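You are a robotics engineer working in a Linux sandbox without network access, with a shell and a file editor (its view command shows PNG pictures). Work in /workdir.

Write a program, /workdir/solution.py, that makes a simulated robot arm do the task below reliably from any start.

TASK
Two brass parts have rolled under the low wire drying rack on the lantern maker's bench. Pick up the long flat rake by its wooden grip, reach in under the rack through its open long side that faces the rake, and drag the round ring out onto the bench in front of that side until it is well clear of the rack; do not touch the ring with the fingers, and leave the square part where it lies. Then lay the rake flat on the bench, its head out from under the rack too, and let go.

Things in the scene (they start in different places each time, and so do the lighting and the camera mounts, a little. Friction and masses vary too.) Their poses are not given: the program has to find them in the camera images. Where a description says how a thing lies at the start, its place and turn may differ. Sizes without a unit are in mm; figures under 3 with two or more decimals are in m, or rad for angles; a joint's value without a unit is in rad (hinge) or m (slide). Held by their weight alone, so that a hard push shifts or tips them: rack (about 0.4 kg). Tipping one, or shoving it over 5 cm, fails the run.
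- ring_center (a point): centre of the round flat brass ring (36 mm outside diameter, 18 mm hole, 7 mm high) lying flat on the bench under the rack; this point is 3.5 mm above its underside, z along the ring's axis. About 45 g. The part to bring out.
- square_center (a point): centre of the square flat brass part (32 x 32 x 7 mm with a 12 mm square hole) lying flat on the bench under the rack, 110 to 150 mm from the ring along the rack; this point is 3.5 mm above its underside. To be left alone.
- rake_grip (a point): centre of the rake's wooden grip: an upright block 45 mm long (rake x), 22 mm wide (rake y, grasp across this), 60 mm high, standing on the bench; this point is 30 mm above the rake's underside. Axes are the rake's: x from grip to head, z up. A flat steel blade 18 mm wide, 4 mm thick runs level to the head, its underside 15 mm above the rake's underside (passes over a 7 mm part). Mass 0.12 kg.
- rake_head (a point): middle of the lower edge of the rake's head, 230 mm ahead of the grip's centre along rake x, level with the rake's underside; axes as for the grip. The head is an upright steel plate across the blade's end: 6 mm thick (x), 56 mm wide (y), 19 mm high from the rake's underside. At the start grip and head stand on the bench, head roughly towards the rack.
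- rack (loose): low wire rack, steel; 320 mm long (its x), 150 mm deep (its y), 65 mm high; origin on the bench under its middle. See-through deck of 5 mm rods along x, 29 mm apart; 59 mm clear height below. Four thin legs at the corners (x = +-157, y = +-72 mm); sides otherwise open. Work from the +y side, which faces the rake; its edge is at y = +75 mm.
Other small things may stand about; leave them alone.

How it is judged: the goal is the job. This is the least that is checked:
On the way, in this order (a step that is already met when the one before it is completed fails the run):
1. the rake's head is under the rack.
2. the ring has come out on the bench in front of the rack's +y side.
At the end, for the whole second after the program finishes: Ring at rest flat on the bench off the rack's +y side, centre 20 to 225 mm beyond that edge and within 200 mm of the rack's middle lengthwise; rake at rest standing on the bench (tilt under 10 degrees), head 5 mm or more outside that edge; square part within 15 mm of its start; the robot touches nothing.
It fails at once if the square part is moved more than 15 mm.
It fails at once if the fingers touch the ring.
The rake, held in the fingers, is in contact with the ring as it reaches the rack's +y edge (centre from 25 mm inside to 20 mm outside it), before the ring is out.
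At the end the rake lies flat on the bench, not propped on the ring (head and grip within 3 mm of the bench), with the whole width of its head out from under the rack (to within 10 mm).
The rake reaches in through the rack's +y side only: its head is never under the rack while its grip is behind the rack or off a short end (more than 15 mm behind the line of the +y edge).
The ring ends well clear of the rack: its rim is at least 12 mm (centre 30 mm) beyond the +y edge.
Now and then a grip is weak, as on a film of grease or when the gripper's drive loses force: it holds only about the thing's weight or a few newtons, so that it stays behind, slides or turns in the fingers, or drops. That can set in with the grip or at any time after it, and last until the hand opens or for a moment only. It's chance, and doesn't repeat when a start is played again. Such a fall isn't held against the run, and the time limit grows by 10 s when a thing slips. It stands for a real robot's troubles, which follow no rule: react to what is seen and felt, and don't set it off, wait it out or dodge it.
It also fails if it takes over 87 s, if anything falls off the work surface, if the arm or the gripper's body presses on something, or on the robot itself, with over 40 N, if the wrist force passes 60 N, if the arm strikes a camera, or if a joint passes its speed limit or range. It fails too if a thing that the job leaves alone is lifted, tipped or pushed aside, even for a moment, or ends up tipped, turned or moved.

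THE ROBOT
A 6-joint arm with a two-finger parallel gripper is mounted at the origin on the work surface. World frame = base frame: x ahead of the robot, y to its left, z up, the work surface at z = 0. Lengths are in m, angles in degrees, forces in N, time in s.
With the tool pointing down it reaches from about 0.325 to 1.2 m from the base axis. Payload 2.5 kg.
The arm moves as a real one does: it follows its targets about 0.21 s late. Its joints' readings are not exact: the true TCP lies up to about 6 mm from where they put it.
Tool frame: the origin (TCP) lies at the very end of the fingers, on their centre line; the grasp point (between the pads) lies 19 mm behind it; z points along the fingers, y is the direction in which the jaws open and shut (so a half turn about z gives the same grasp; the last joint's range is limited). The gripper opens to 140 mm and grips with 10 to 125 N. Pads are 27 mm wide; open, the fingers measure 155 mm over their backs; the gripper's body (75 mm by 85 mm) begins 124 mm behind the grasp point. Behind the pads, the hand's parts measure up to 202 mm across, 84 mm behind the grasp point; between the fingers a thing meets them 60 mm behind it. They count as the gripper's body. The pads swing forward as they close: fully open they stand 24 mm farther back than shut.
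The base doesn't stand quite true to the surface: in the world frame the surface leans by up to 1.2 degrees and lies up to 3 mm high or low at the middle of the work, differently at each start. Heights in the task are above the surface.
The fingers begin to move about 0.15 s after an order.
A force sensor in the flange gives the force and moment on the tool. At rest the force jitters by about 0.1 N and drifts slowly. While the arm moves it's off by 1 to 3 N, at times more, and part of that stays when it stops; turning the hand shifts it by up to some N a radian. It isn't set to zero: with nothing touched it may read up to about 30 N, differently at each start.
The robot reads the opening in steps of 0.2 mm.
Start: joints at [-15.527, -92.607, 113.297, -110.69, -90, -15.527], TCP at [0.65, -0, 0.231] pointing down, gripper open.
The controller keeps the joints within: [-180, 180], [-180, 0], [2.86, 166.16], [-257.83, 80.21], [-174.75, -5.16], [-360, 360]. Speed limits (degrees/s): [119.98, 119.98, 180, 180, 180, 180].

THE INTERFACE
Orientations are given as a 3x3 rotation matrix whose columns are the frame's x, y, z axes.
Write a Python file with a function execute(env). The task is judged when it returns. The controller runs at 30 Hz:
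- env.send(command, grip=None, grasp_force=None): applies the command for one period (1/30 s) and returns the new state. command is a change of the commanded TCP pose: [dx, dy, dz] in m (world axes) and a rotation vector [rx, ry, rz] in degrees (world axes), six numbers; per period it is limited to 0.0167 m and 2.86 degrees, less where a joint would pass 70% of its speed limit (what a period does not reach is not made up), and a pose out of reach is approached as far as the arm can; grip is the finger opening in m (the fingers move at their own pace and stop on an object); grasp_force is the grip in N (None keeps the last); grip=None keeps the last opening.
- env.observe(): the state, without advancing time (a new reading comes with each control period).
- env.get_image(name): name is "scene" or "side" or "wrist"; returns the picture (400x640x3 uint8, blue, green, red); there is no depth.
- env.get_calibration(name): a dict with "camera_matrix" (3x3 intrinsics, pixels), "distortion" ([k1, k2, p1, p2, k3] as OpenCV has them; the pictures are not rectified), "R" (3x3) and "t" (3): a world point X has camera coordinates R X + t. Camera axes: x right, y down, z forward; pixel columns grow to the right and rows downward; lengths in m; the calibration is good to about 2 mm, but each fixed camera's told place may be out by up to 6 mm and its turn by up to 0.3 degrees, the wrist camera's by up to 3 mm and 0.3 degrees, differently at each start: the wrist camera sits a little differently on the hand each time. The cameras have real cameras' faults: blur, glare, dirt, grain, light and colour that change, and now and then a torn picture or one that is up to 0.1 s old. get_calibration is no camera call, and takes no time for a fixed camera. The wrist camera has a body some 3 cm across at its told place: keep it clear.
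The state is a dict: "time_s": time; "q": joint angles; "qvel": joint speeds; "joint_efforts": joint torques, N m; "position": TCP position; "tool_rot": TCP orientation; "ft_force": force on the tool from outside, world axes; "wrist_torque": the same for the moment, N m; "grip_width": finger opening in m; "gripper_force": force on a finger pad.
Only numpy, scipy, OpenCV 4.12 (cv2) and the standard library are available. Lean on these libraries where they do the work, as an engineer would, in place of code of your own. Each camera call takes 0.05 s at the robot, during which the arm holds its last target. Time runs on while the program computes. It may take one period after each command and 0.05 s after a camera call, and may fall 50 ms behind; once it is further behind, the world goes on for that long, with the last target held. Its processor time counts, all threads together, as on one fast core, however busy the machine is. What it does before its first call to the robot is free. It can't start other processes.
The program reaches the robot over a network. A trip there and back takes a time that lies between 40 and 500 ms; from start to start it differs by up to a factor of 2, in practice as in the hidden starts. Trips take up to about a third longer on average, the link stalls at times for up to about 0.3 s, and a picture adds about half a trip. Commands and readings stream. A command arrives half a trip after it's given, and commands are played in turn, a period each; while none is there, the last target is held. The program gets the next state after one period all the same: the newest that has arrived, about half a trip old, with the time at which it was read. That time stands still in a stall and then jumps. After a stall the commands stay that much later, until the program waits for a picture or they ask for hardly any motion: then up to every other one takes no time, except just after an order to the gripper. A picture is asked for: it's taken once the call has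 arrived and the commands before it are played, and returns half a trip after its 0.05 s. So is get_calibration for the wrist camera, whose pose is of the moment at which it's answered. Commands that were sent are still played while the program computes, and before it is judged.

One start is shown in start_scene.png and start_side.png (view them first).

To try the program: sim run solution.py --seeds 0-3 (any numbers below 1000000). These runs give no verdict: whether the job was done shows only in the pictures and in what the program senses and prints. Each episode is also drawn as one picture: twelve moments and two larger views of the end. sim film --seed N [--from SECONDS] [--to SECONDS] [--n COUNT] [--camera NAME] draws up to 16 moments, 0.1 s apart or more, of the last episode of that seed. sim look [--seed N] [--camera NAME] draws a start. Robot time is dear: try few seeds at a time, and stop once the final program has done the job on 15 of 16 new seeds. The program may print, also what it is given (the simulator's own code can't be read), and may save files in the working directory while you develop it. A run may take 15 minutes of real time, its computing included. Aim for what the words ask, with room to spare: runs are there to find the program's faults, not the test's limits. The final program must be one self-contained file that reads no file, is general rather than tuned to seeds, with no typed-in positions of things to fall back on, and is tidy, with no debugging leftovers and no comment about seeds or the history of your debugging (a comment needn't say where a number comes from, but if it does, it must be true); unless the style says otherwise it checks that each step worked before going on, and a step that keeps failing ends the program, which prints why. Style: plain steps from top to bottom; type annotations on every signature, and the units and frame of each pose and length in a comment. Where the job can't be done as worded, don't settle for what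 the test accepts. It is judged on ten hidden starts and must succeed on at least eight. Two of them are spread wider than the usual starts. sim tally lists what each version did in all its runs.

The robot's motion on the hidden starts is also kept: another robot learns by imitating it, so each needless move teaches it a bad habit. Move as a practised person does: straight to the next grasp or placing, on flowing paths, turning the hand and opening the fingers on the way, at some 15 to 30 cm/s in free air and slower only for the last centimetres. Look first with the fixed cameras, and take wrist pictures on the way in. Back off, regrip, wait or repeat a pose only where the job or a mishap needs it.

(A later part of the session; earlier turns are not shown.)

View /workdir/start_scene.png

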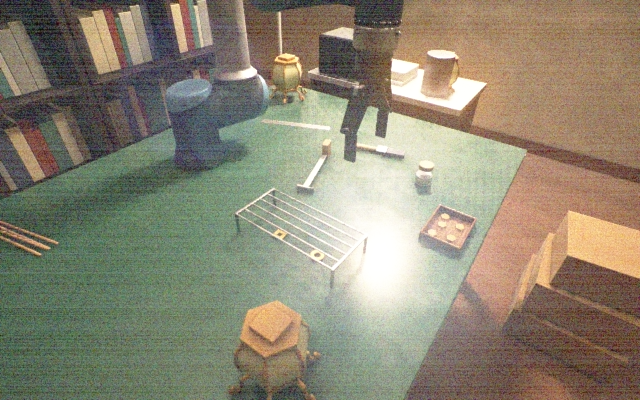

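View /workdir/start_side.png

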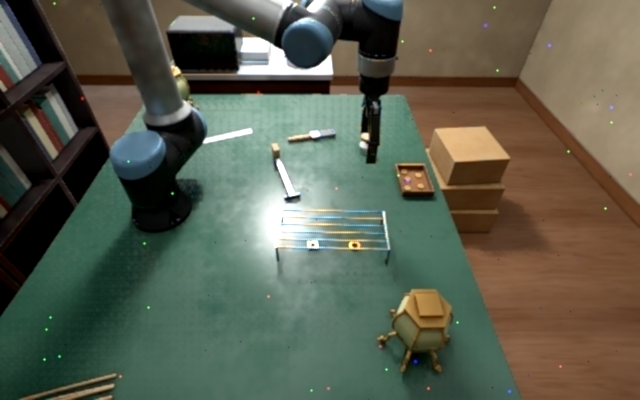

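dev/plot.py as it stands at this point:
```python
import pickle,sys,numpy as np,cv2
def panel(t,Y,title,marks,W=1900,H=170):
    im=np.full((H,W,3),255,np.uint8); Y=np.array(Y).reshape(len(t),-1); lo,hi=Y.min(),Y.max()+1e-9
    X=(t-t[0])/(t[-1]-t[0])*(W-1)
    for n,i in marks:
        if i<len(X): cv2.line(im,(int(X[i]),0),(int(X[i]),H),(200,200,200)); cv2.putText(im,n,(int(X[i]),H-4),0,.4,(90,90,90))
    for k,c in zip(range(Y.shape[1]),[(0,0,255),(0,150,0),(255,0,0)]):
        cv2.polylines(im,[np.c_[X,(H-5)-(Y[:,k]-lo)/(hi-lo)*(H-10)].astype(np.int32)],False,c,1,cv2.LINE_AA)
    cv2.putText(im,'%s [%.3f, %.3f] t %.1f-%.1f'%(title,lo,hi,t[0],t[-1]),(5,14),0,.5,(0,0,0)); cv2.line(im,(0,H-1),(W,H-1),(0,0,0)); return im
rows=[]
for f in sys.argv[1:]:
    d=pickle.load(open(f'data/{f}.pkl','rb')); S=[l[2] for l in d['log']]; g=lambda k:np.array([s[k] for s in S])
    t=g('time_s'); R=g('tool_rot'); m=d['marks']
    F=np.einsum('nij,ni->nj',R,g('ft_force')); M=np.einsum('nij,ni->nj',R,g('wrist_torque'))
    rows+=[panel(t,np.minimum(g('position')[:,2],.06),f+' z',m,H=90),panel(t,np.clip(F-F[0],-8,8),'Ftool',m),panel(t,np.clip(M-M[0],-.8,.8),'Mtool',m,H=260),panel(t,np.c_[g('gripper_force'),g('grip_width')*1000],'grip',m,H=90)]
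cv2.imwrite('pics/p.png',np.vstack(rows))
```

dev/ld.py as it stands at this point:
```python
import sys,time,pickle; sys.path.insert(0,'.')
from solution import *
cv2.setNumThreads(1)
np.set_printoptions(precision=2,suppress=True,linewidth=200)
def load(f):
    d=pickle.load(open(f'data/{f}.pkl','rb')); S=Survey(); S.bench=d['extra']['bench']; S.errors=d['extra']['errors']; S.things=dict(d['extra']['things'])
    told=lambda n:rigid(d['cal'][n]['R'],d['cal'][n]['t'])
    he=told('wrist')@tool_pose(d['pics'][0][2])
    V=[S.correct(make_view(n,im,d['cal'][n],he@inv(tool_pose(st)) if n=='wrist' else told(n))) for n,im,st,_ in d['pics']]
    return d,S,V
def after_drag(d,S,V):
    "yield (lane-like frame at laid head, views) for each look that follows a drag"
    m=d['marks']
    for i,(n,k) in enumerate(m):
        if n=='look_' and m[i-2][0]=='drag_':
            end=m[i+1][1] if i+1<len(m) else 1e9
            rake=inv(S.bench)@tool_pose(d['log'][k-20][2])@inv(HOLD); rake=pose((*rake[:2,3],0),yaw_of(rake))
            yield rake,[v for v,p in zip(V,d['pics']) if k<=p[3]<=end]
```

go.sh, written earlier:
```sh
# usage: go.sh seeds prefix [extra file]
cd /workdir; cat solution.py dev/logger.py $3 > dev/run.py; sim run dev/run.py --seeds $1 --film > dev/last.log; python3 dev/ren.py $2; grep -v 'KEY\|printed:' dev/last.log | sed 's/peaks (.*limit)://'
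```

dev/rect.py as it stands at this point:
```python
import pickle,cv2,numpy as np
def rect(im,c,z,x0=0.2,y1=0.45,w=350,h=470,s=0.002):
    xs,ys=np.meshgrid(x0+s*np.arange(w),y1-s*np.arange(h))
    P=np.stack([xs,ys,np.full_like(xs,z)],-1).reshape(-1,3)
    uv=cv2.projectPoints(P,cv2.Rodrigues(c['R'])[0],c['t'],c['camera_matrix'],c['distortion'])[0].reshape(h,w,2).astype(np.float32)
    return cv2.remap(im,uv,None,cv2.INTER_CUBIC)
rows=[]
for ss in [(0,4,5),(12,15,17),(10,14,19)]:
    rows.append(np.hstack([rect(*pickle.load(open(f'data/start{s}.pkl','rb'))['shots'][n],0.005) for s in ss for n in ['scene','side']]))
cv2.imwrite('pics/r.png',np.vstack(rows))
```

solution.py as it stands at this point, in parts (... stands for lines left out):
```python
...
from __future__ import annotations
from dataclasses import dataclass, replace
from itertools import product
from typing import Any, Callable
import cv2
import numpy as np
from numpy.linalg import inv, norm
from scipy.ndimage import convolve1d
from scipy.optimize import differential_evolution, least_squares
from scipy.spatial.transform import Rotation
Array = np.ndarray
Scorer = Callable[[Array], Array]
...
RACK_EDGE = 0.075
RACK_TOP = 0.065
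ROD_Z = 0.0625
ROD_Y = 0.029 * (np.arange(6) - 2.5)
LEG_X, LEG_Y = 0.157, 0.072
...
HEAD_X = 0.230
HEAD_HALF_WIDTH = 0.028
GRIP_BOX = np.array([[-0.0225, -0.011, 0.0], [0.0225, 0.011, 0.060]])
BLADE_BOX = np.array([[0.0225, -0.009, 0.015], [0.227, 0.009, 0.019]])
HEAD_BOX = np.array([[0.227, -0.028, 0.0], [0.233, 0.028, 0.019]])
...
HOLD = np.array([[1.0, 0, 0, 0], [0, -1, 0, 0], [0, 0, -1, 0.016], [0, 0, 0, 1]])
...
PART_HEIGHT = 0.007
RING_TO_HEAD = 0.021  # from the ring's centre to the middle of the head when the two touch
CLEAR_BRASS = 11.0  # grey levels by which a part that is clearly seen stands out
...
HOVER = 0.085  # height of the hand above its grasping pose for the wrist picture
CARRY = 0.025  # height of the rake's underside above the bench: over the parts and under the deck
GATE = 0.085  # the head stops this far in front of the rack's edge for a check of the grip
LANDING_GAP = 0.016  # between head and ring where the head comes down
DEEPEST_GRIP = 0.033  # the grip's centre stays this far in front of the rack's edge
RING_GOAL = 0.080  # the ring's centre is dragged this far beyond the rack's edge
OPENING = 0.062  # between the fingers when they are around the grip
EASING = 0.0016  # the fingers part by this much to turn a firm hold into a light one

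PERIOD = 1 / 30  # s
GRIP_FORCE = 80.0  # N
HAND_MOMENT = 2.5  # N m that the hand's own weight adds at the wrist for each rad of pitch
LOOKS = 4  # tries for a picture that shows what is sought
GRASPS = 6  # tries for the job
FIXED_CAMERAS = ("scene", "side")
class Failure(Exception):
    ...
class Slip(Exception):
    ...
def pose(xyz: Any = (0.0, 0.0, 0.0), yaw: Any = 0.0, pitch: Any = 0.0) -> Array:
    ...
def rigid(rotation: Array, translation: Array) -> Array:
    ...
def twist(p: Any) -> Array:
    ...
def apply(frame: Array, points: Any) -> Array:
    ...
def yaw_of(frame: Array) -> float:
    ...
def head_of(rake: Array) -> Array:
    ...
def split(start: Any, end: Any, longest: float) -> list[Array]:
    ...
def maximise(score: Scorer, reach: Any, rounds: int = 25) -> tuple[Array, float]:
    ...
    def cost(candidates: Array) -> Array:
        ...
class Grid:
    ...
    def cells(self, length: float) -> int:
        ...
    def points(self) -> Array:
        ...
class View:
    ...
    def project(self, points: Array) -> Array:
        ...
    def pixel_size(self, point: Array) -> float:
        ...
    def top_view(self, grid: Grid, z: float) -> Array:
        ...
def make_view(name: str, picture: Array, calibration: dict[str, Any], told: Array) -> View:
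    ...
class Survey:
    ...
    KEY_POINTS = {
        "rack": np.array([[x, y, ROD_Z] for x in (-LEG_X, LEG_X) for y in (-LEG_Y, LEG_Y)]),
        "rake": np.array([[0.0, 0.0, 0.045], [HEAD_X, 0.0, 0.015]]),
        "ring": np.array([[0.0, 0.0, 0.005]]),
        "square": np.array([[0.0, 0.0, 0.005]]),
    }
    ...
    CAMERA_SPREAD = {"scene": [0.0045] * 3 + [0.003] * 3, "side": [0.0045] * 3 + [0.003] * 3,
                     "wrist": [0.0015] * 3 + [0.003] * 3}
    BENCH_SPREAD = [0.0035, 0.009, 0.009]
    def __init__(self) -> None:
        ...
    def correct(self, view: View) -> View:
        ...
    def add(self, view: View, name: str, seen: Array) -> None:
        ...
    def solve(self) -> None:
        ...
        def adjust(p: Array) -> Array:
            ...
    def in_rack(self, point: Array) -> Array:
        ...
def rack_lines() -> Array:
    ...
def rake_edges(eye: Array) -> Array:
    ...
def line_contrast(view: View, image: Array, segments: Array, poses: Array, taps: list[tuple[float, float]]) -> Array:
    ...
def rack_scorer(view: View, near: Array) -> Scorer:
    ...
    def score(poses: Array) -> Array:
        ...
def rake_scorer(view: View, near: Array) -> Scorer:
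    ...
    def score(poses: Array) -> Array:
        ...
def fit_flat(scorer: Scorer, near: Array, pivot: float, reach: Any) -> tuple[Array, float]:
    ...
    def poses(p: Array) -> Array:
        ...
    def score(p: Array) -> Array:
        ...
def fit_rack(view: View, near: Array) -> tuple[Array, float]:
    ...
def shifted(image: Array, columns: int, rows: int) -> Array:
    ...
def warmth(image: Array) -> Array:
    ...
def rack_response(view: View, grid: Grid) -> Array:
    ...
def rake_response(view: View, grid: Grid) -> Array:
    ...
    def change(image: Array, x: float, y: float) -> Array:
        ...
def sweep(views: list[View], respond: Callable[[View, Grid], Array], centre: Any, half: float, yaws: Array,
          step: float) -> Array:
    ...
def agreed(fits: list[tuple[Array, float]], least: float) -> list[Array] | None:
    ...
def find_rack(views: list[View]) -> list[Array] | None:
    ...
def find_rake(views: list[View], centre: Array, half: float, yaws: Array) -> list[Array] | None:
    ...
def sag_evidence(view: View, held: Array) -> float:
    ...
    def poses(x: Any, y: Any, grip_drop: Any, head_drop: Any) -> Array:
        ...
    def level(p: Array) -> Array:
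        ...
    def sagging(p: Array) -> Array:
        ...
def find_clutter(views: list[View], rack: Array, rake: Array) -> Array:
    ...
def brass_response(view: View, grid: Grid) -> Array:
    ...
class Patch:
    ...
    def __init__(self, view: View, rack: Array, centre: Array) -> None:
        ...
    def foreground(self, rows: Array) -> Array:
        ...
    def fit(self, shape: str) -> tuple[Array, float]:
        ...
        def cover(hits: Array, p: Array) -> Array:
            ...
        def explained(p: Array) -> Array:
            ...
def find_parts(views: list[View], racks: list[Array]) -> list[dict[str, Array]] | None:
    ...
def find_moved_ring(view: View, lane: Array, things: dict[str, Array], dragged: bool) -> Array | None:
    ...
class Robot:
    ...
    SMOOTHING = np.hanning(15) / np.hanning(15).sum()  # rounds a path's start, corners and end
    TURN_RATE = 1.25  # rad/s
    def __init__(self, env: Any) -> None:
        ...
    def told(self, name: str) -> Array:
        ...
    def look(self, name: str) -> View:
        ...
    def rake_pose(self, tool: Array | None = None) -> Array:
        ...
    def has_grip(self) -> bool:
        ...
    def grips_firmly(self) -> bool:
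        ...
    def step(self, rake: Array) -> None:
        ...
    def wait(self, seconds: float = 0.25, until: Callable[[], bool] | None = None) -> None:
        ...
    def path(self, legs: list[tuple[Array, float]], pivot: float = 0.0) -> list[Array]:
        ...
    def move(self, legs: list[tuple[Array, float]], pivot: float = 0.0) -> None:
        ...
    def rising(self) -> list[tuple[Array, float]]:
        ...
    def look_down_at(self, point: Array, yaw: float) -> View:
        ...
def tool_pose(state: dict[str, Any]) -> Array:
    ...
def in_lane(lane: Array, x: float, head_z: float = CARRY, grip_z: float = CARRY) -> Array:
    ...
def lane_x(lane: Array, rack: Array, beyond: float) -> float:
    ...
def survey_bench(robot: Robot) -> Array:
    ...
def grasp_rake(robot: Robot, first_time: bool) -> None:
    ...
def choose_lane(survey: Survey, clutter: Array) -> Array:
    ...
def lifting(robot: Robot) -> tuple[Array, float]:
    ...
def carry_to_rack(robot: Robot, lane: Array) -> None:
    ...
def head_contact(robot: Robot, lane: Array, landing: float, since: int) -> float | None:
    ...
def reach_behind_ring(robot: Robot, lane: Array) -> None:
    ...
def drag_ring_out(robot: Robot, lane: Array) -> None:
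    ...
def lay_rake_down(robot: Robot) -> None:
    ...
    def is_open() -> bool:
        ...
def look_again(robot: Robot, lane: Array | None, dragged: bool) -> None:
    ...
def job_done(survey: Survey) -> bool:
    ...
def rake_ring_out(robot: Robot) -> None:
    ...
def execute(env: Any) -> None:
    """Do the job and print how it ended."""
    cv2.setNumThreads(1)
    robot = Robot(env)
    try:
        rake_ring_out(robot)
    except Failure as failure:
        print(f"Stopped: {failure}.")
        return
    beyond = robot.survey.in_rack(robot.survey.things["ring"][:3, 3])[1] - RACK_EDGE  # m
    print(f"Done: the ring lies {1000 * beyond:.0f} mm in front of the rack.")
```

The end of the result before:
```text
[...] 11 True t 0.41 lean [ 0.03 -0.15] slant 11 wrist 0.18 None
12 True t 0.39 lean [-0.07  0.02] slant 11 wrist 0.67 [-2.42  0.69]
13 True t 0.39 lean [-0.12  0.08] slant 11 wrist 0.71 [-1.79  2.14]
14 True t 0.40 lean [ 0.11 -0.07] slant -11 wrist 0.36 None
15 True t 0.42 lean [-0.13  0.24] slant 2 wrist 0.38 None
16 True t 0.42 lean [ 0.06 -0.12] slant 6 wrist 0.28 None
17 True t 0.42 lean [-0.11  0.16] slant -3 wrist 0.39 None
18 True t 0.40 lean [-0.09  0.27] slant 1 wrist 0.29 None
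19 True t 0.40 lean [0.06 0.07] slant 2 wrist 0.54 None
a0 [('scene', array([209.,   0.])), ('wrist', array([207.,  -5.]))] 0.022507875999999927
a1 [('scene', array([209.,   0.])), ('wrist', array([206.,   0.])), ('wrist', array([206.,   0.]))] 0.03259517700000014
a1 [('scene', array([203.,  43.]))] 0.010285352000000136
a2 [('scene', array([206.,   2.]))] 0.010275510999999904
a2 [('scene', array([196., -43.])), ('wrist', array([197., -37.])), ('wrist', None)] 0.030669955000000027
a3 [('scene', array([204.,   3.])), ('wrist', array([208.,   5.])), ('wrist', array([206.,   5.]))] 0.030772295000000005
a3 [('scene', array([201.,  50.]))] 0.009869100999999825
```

```bash
cd /workdir; python3 - <<'E'
s=open('solution.py').read()
s=s.replace('''        print(f"Stopped: {failure}.")
''','''        print(f"Stopped: {failure}.")
        if robot.holding:
            lay_rake_down(robot)
''')
open('solution.py','w').write(s)
E
bash dev/go.sh 1-4 b; python3 dev/plot.py b1 b2 b4
```

View /workdir/pics/p.png

```text
seed 1: ran (21.2 s, 0.76 s of it while the program computed)
   {'wrist_N': 9.79, 'joint_speed': 0.43}
    Done: the ring lies 81 mm in front of the rack.
    ok(0.62 0.58) | ok(0.58 0.60) | wristfit 0.72 [-4. -8.] | sag(side) -0.082 | contact -5.2 cmd -10.6 | ok(0.58 0.62) | ring(scene) None | ring(wrist) [208.  -0.]
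seed 2: ran (19.37 s, 0.77 s of it while the program computed)
   {'wrist_N': 11.81, 'joint_speed': 0.41}
    Done: the ring lies 81 mm in front of the rack.
    ok(0.61 0.87) | ok(0.67 0.57) | wristfit 0.71 [ -9. -12.] | sag(side) -0.069 | contact -2.9 cmd -9.6 | ok(0.60 0.59) | ring(scene) [204.   4.]
seed 3: ran (18.84 s, 0.72 s of it while the program computed)
   {'wrist_N': 13.9, 'joint_speed': 0.46}
    Done: the ring lies 87 mm in front of the rack.
    ok(0.51 0.47) | ok(0.56 0.60) | wristfit 0.74 [-12. -10.] | sag(side) -0.080 | contact -3.0 cmd -9.2 | ok(0.62 0.55) | ring(scene) [202.   0.]
seed 4: ran (16.93 s, 0.66 s of it while the program computed)
   {'wrist_N': 7.98, 'joint_speed': 0.37}
    Done: the ring lies 89 mm in front of the rack.
    ok(0.76 0.55) | ok(0.62 0.53) | wristfit 0.76 [-1. -1.] | sag(side) -0.054 | contact 0.5 cmd -5.2 | ok(0.58 0.51) | ring(scene) [198.   3.]
seed 1 drawn, picture: /workdir/pics/film_33_1.png
seed 2 drawn, picture: /workdir/pics/film_33_2.png
seed 3 drawn, picture: /workdir/pics/film_33_3.png
seed 4 drawn, picture: /workdir/pics/film_33_4.png
4 run
```

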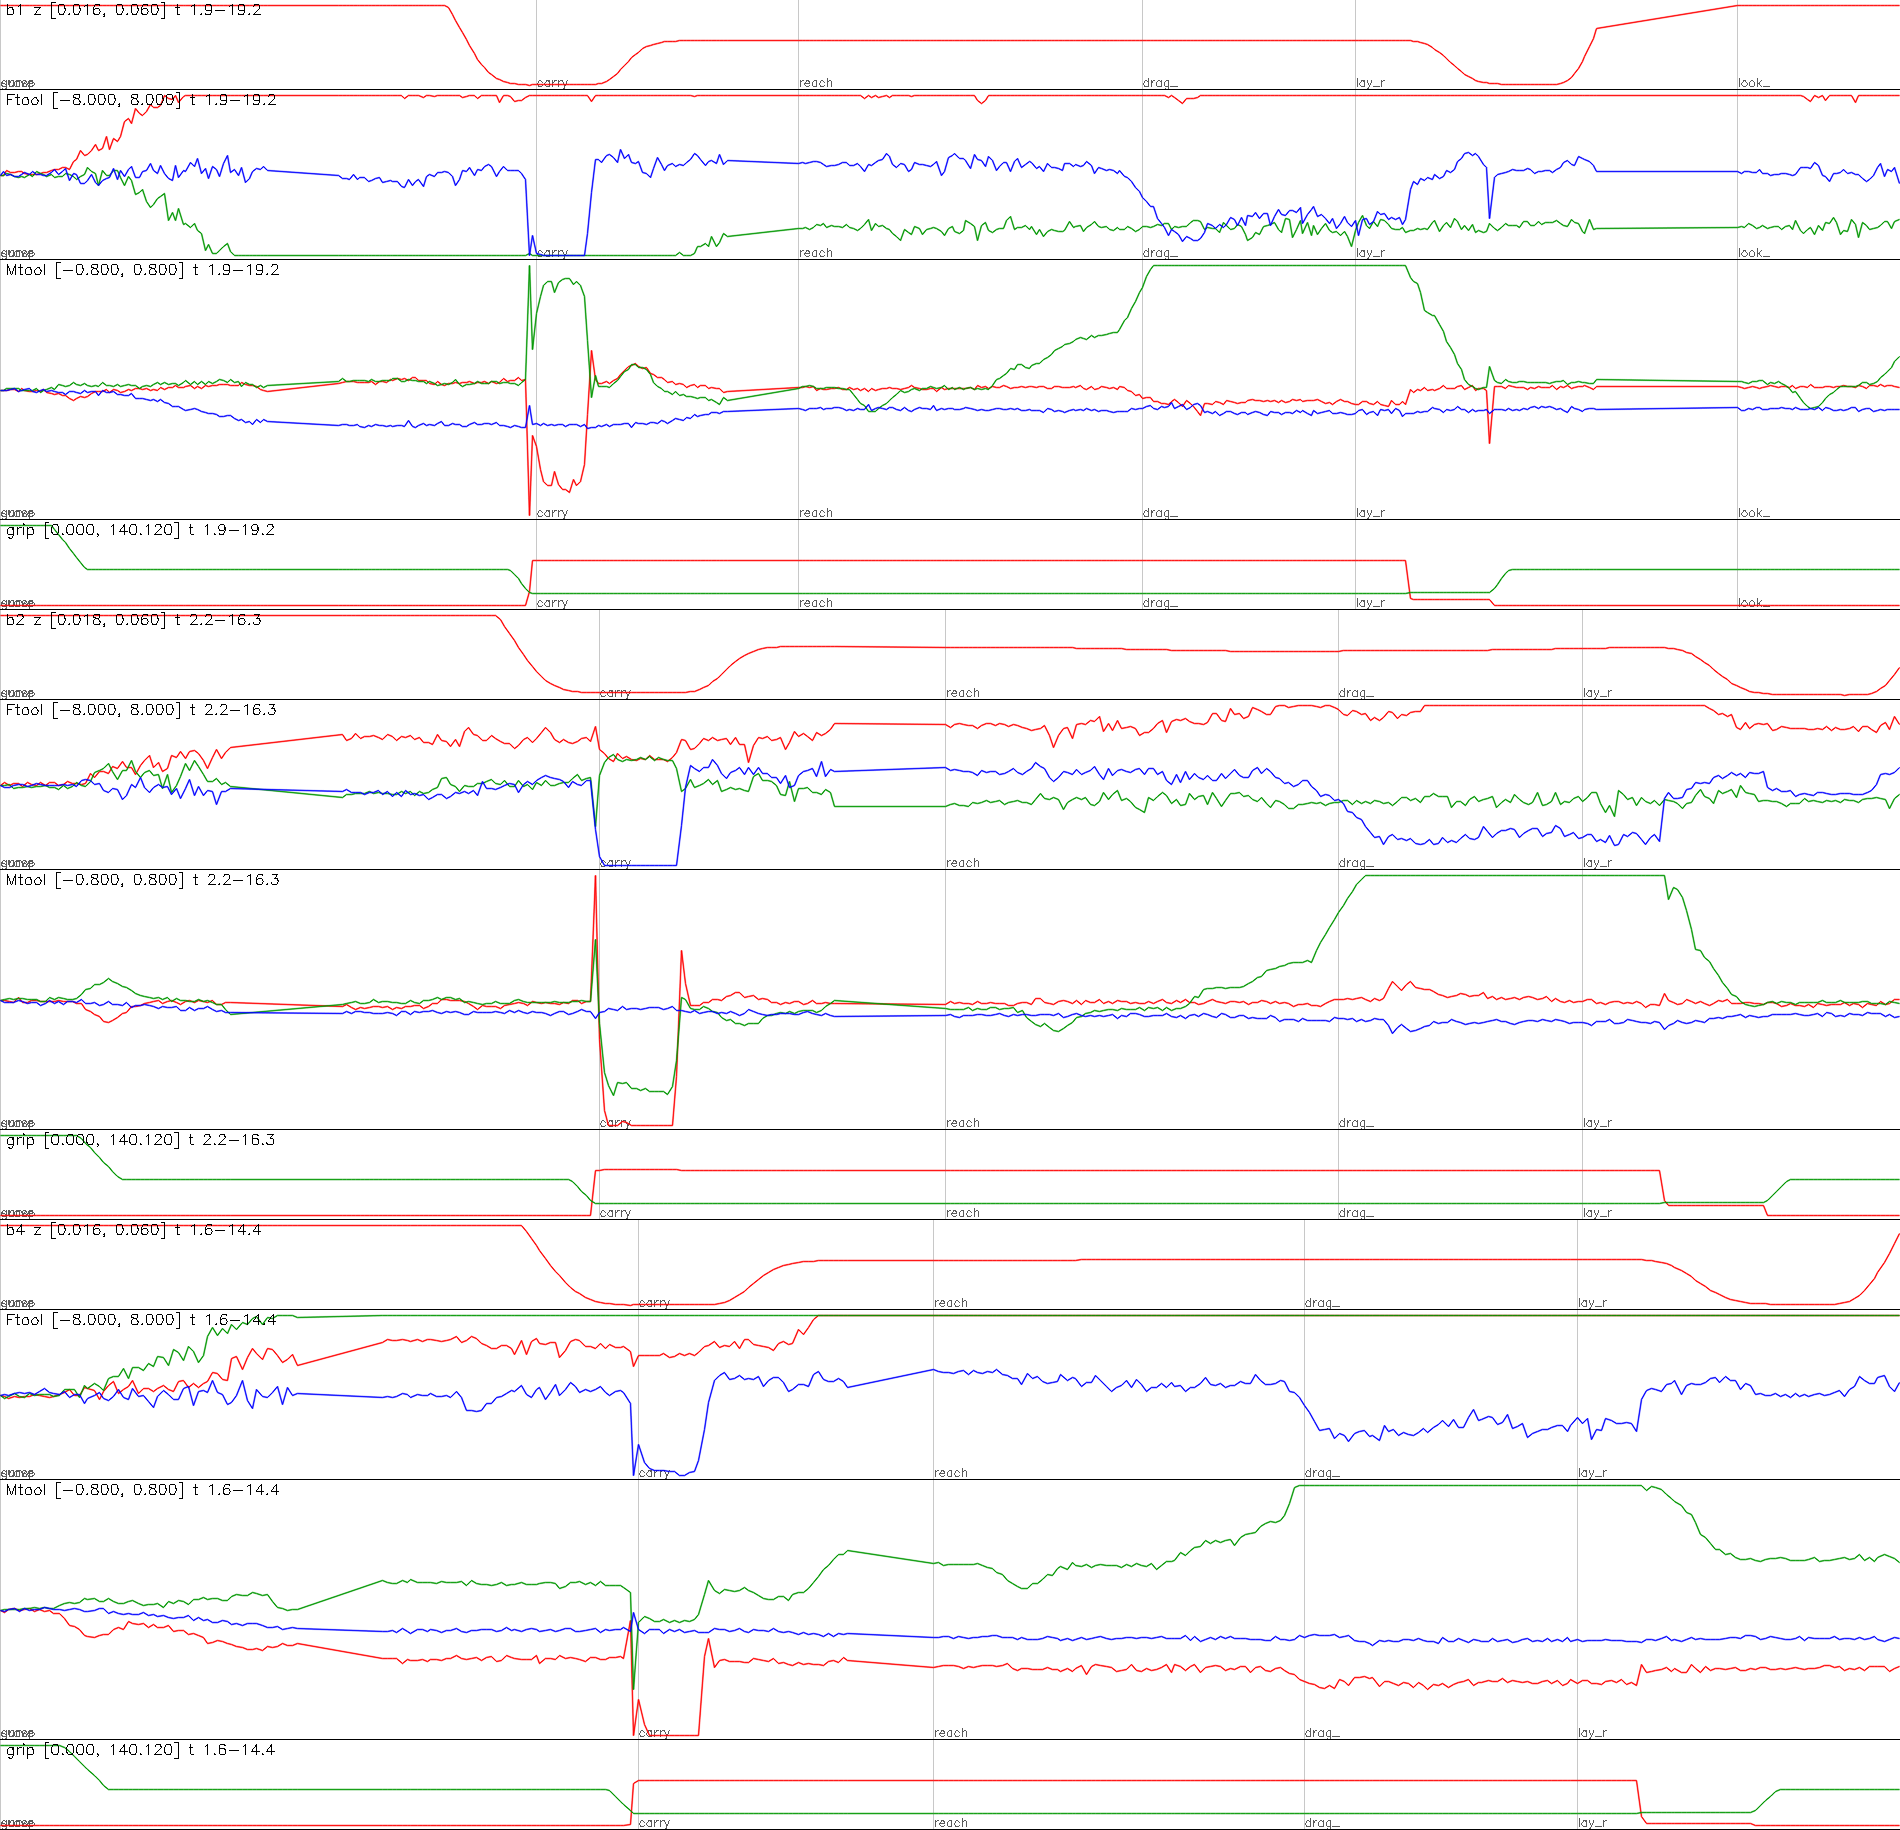

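```bash
cd /workdir; sed -i 's/^EASING = 0.0016/EASING = 0.0015/' solution.py
cat > dev/inj.sh <<'E'
# inj.sh seed mark delay_ticks duration_ticks ease_mm fake
cat > /workdir/dev/extra.py <<X
_st={'on':False,'done':False,'n':0,'fake':0}
def _inject(s,c,g,f):
    m=[k for n,k in s.marks if n=='$2']
    if m and not _st['done'] and len(s.log)>=m[0]+$3:
        _st['n']+=1
        if _st['n']>$4 or g>0.03: _st['done']=True
        else: g=s.robot.firm_width+$5/1000; _st['fake']=22
    st=s.env.send(c,g,f)
    if _st['fake']>0:
        _st['fake']-=1
        if $6 and st['grip_width']<0.026 and st['grip_width']>0.018: st=dict(st,gripper_force=80.0)
    return st
X
echo "== $@"; bash /workdir/dev/go.sh $1 i dev/extra.py | grep -v '^1 run'
E
bash dev/inj.sh 5 carry 12 9999 1.9 1; bash dev/inj.sh 6 reach 5 9999 1.8 1; bash dev/inj.sh 7 reach 12 8 2.0 1; bash dev/inj.sh 8 drag_ 20 20 3 0; bash dev/inj.sh 9 drag_ 10 9999 2.5 1;  bash dev/inj.sh 10 carry 22 14 3 0
```

```text
== 5 carry 12 9999 1.9 1
seed 5: ran (22.57 s, 0.76 s of it while the program computed)
   {'wrist_N': 10.26, 'joint_speed': 0.47}
    Slip at 8.6 s: the head hangs low.
    Done: the ring lies 86 mm in front of the rack.
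    ok(0.49 0.42) | ok(0.56 0.59) | wristfit 0.64 [-5. -5.] | sag(side) 0.082 | sag(scene) 0.209 | wristfit 0.67 [-1. -2.] | sag(side) -0.077 | contact -5.0 cmd -10.5 | ok(0.57 0.61) | ring(scene) [209.   0.]
seed 5 drawn, picture: /workdir/pics/film_34_5.png
== 6 reach 5 9999 1.8 1
seed 6: ran (40.74 s, 0.85 s of it while the program computed)
   {'wrist_N': 32.47, 'joint_speed': 0.43}
    Slip at 12.5 s: the head was not felt to touch the bench.
    Slip at 22.8 s: the pads press with 43 N at 21 mm.
    Done: the ring lies 81 mm in front of the rack.
    ok(0.84 0.75) | ok(0.57 0.59) | wristfit 0.70 [ 9. -3.] | sag(side) -0.066 | ok(0.58 0.58) | ring(scene) None | ring(wrist) None | ring(wrist) [182.   3.] | wristfit 0.69 [-3.  2.] | ok(0.57 0.57) | ring(scene) None | ring(wrist) None | ring(wrist) [184.   5.] | wristfit 0.69 [-1.  2.] | contact -0.9 cmd -6.4 | ok(0.58 0.56) | ring(scene) [209.   0.]
seed 6 drawn, picture: /workdir/pics/film_35_6.png
== 7 reach 12 8 2.0 1
seed 7: ran (19.62 s, 0.96 s of it while the program computed)
   {'wrist_N': 12.12, 'joint_speed': 0.46}
    Slip at 8.2 s: the pads press with 79 N at 18 mm.
    Done: the ring lies 83 mm in front of the rack.
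    ok(0.47 0.73) | ok(0.58 0.62) | wristfit 0.73 [-1. -4.] | sag(side) -0.051 | ok(0.53 0.58) | ring(scene) [249.  -1.] | wristfit 0.69 [-2.  2.] | contact -1.7 cmd -6.3 | ok(0.56 0.62) | ring(scene) [206.   7.]
seed 7 drawn, picture: /workdir/pics/film_36_7.png
== 8 drag_ 20 20 3 0
seed 8: ran (40.23 s, 0.92 s of it while the program computed)
   {'wrist_N': 26.6, 'joint_speed': 0.52}
    Slip at 13.9 s: the pads press with 0 N at 22 mm.
    Slip at 21.8 s: the pads press with 32 N at 21 mm.
    Done: the ring lies 87 mm in front of the rack.
    ok(0.84 0.82) | ok(0.59 0.67) | wristfit 0.70 [-2. -9.] | sag(side) 0.006 | sag(scene) -0.093 | contact -2.1 cmd -8.5 | ok(0.59 0.66) | ring(scene) [219.   9.] | wristfit 0.73 [1. 3.] | ok(0.61 0.64) | ring(scene) None | ring(wrist) [175.  -4.] | wristfit 0.72 [-5.  2.] | contact -0.8 cmd -7.5 | ok(0.60 0.68) | ring(scene) [193.  16.]
seed 8 drawn, picture: /workdir/pics/film_37_8.png
== 9 drag_ 10 9999 2.5 1
seed 9: ran (29.92 s, 0.71 s of it while the program computed)
   {'wrist_N': 10.69, 'joint_speed': 0.41}
    Done: the ring lies 83 mm in front of the rack.
    ok(0.49 0.67) | ok(0.64 0.60) | wristfit 0.65 [-1. -4.] | sag(side) -0.060 | contact 1.6 cmd -4.9 | ok(0.60 0.63) | ring(scene) [200.   9.] | wristfit 0.68 [1. 2.] | contact -1.2 cmd -6.7 | ok(0.57 0.61) | ring(scene) None | ring(wrist) [208.  -6.]
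seed 9 drawn, picture: /workdir/pics/film_38_9.png
== 10 carry 22 14 3 0
seed 10: ran (22.67 s, 0.7 s of it while the program computed)
   {'wrist_N': 20.02, 'joint_speed': 0.51}
    Slip at 7.9 s: the pads press with 0 N at 23 mm.
    Done: the ring lies 97 mm in front of the rack.
    ok(0.63 0.40) | ok(0.59 0.50) | wristfit 0.74 [9. 1.] | wristfit 0.62 [-20.   1.] | sag(side) -0.062 | contact -2.4 cmd -8.4 | ok(0.63 0.51) | ring(scene) [192.  19.]
seed 10 drawn, picture: /workdir/pics/film_39_10.png
```

View /workdir/pics/film_35_6.png

```bash
cd /workdir; python3 dev/plot.py i6 i8 i10; cat > dev/t8.py <<'E'
from ld import *
rows=[]
for f in sys.argv[1:]:
    d,S,V=load(f); row=[]
    for v,p in list(zip(V,d['pics']))[3:]:
        im=np.clip(v.image,0,255).astype(np.uint8)
        if v.name=='wrist': im=cv2.resize(im,(320,200))
        else:
            r=inv(S.bench)@tool_pose(p[2])@inv(HOLD)
            im=cv2.resize(cv2.getRectSubPix(im,(144,90),tuple(v.project(apply(r,(.17,0,-r[2,3]))).round().tolist())),(320,200),interpolation=cv2.INTER_CUBIC)
        cv2.putText(im,'%s %s %.1f'%(f,v.name,p[2]['time_s']),(3,14),0,.5,(0,0,255)); row.append(im)
    row+=[row[0]*0]*(-len(row)%6); rows+=[np.hstack(row[i:i+6]) for i in range(0,len(row),6)]
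cv2.imwrite('pics/r.png',np.vstack(rows))
E
python3 dev/t8.py i6 i7 i8 i10
```

View /workdir/pics/r.png

View /workdir/pics/p.png

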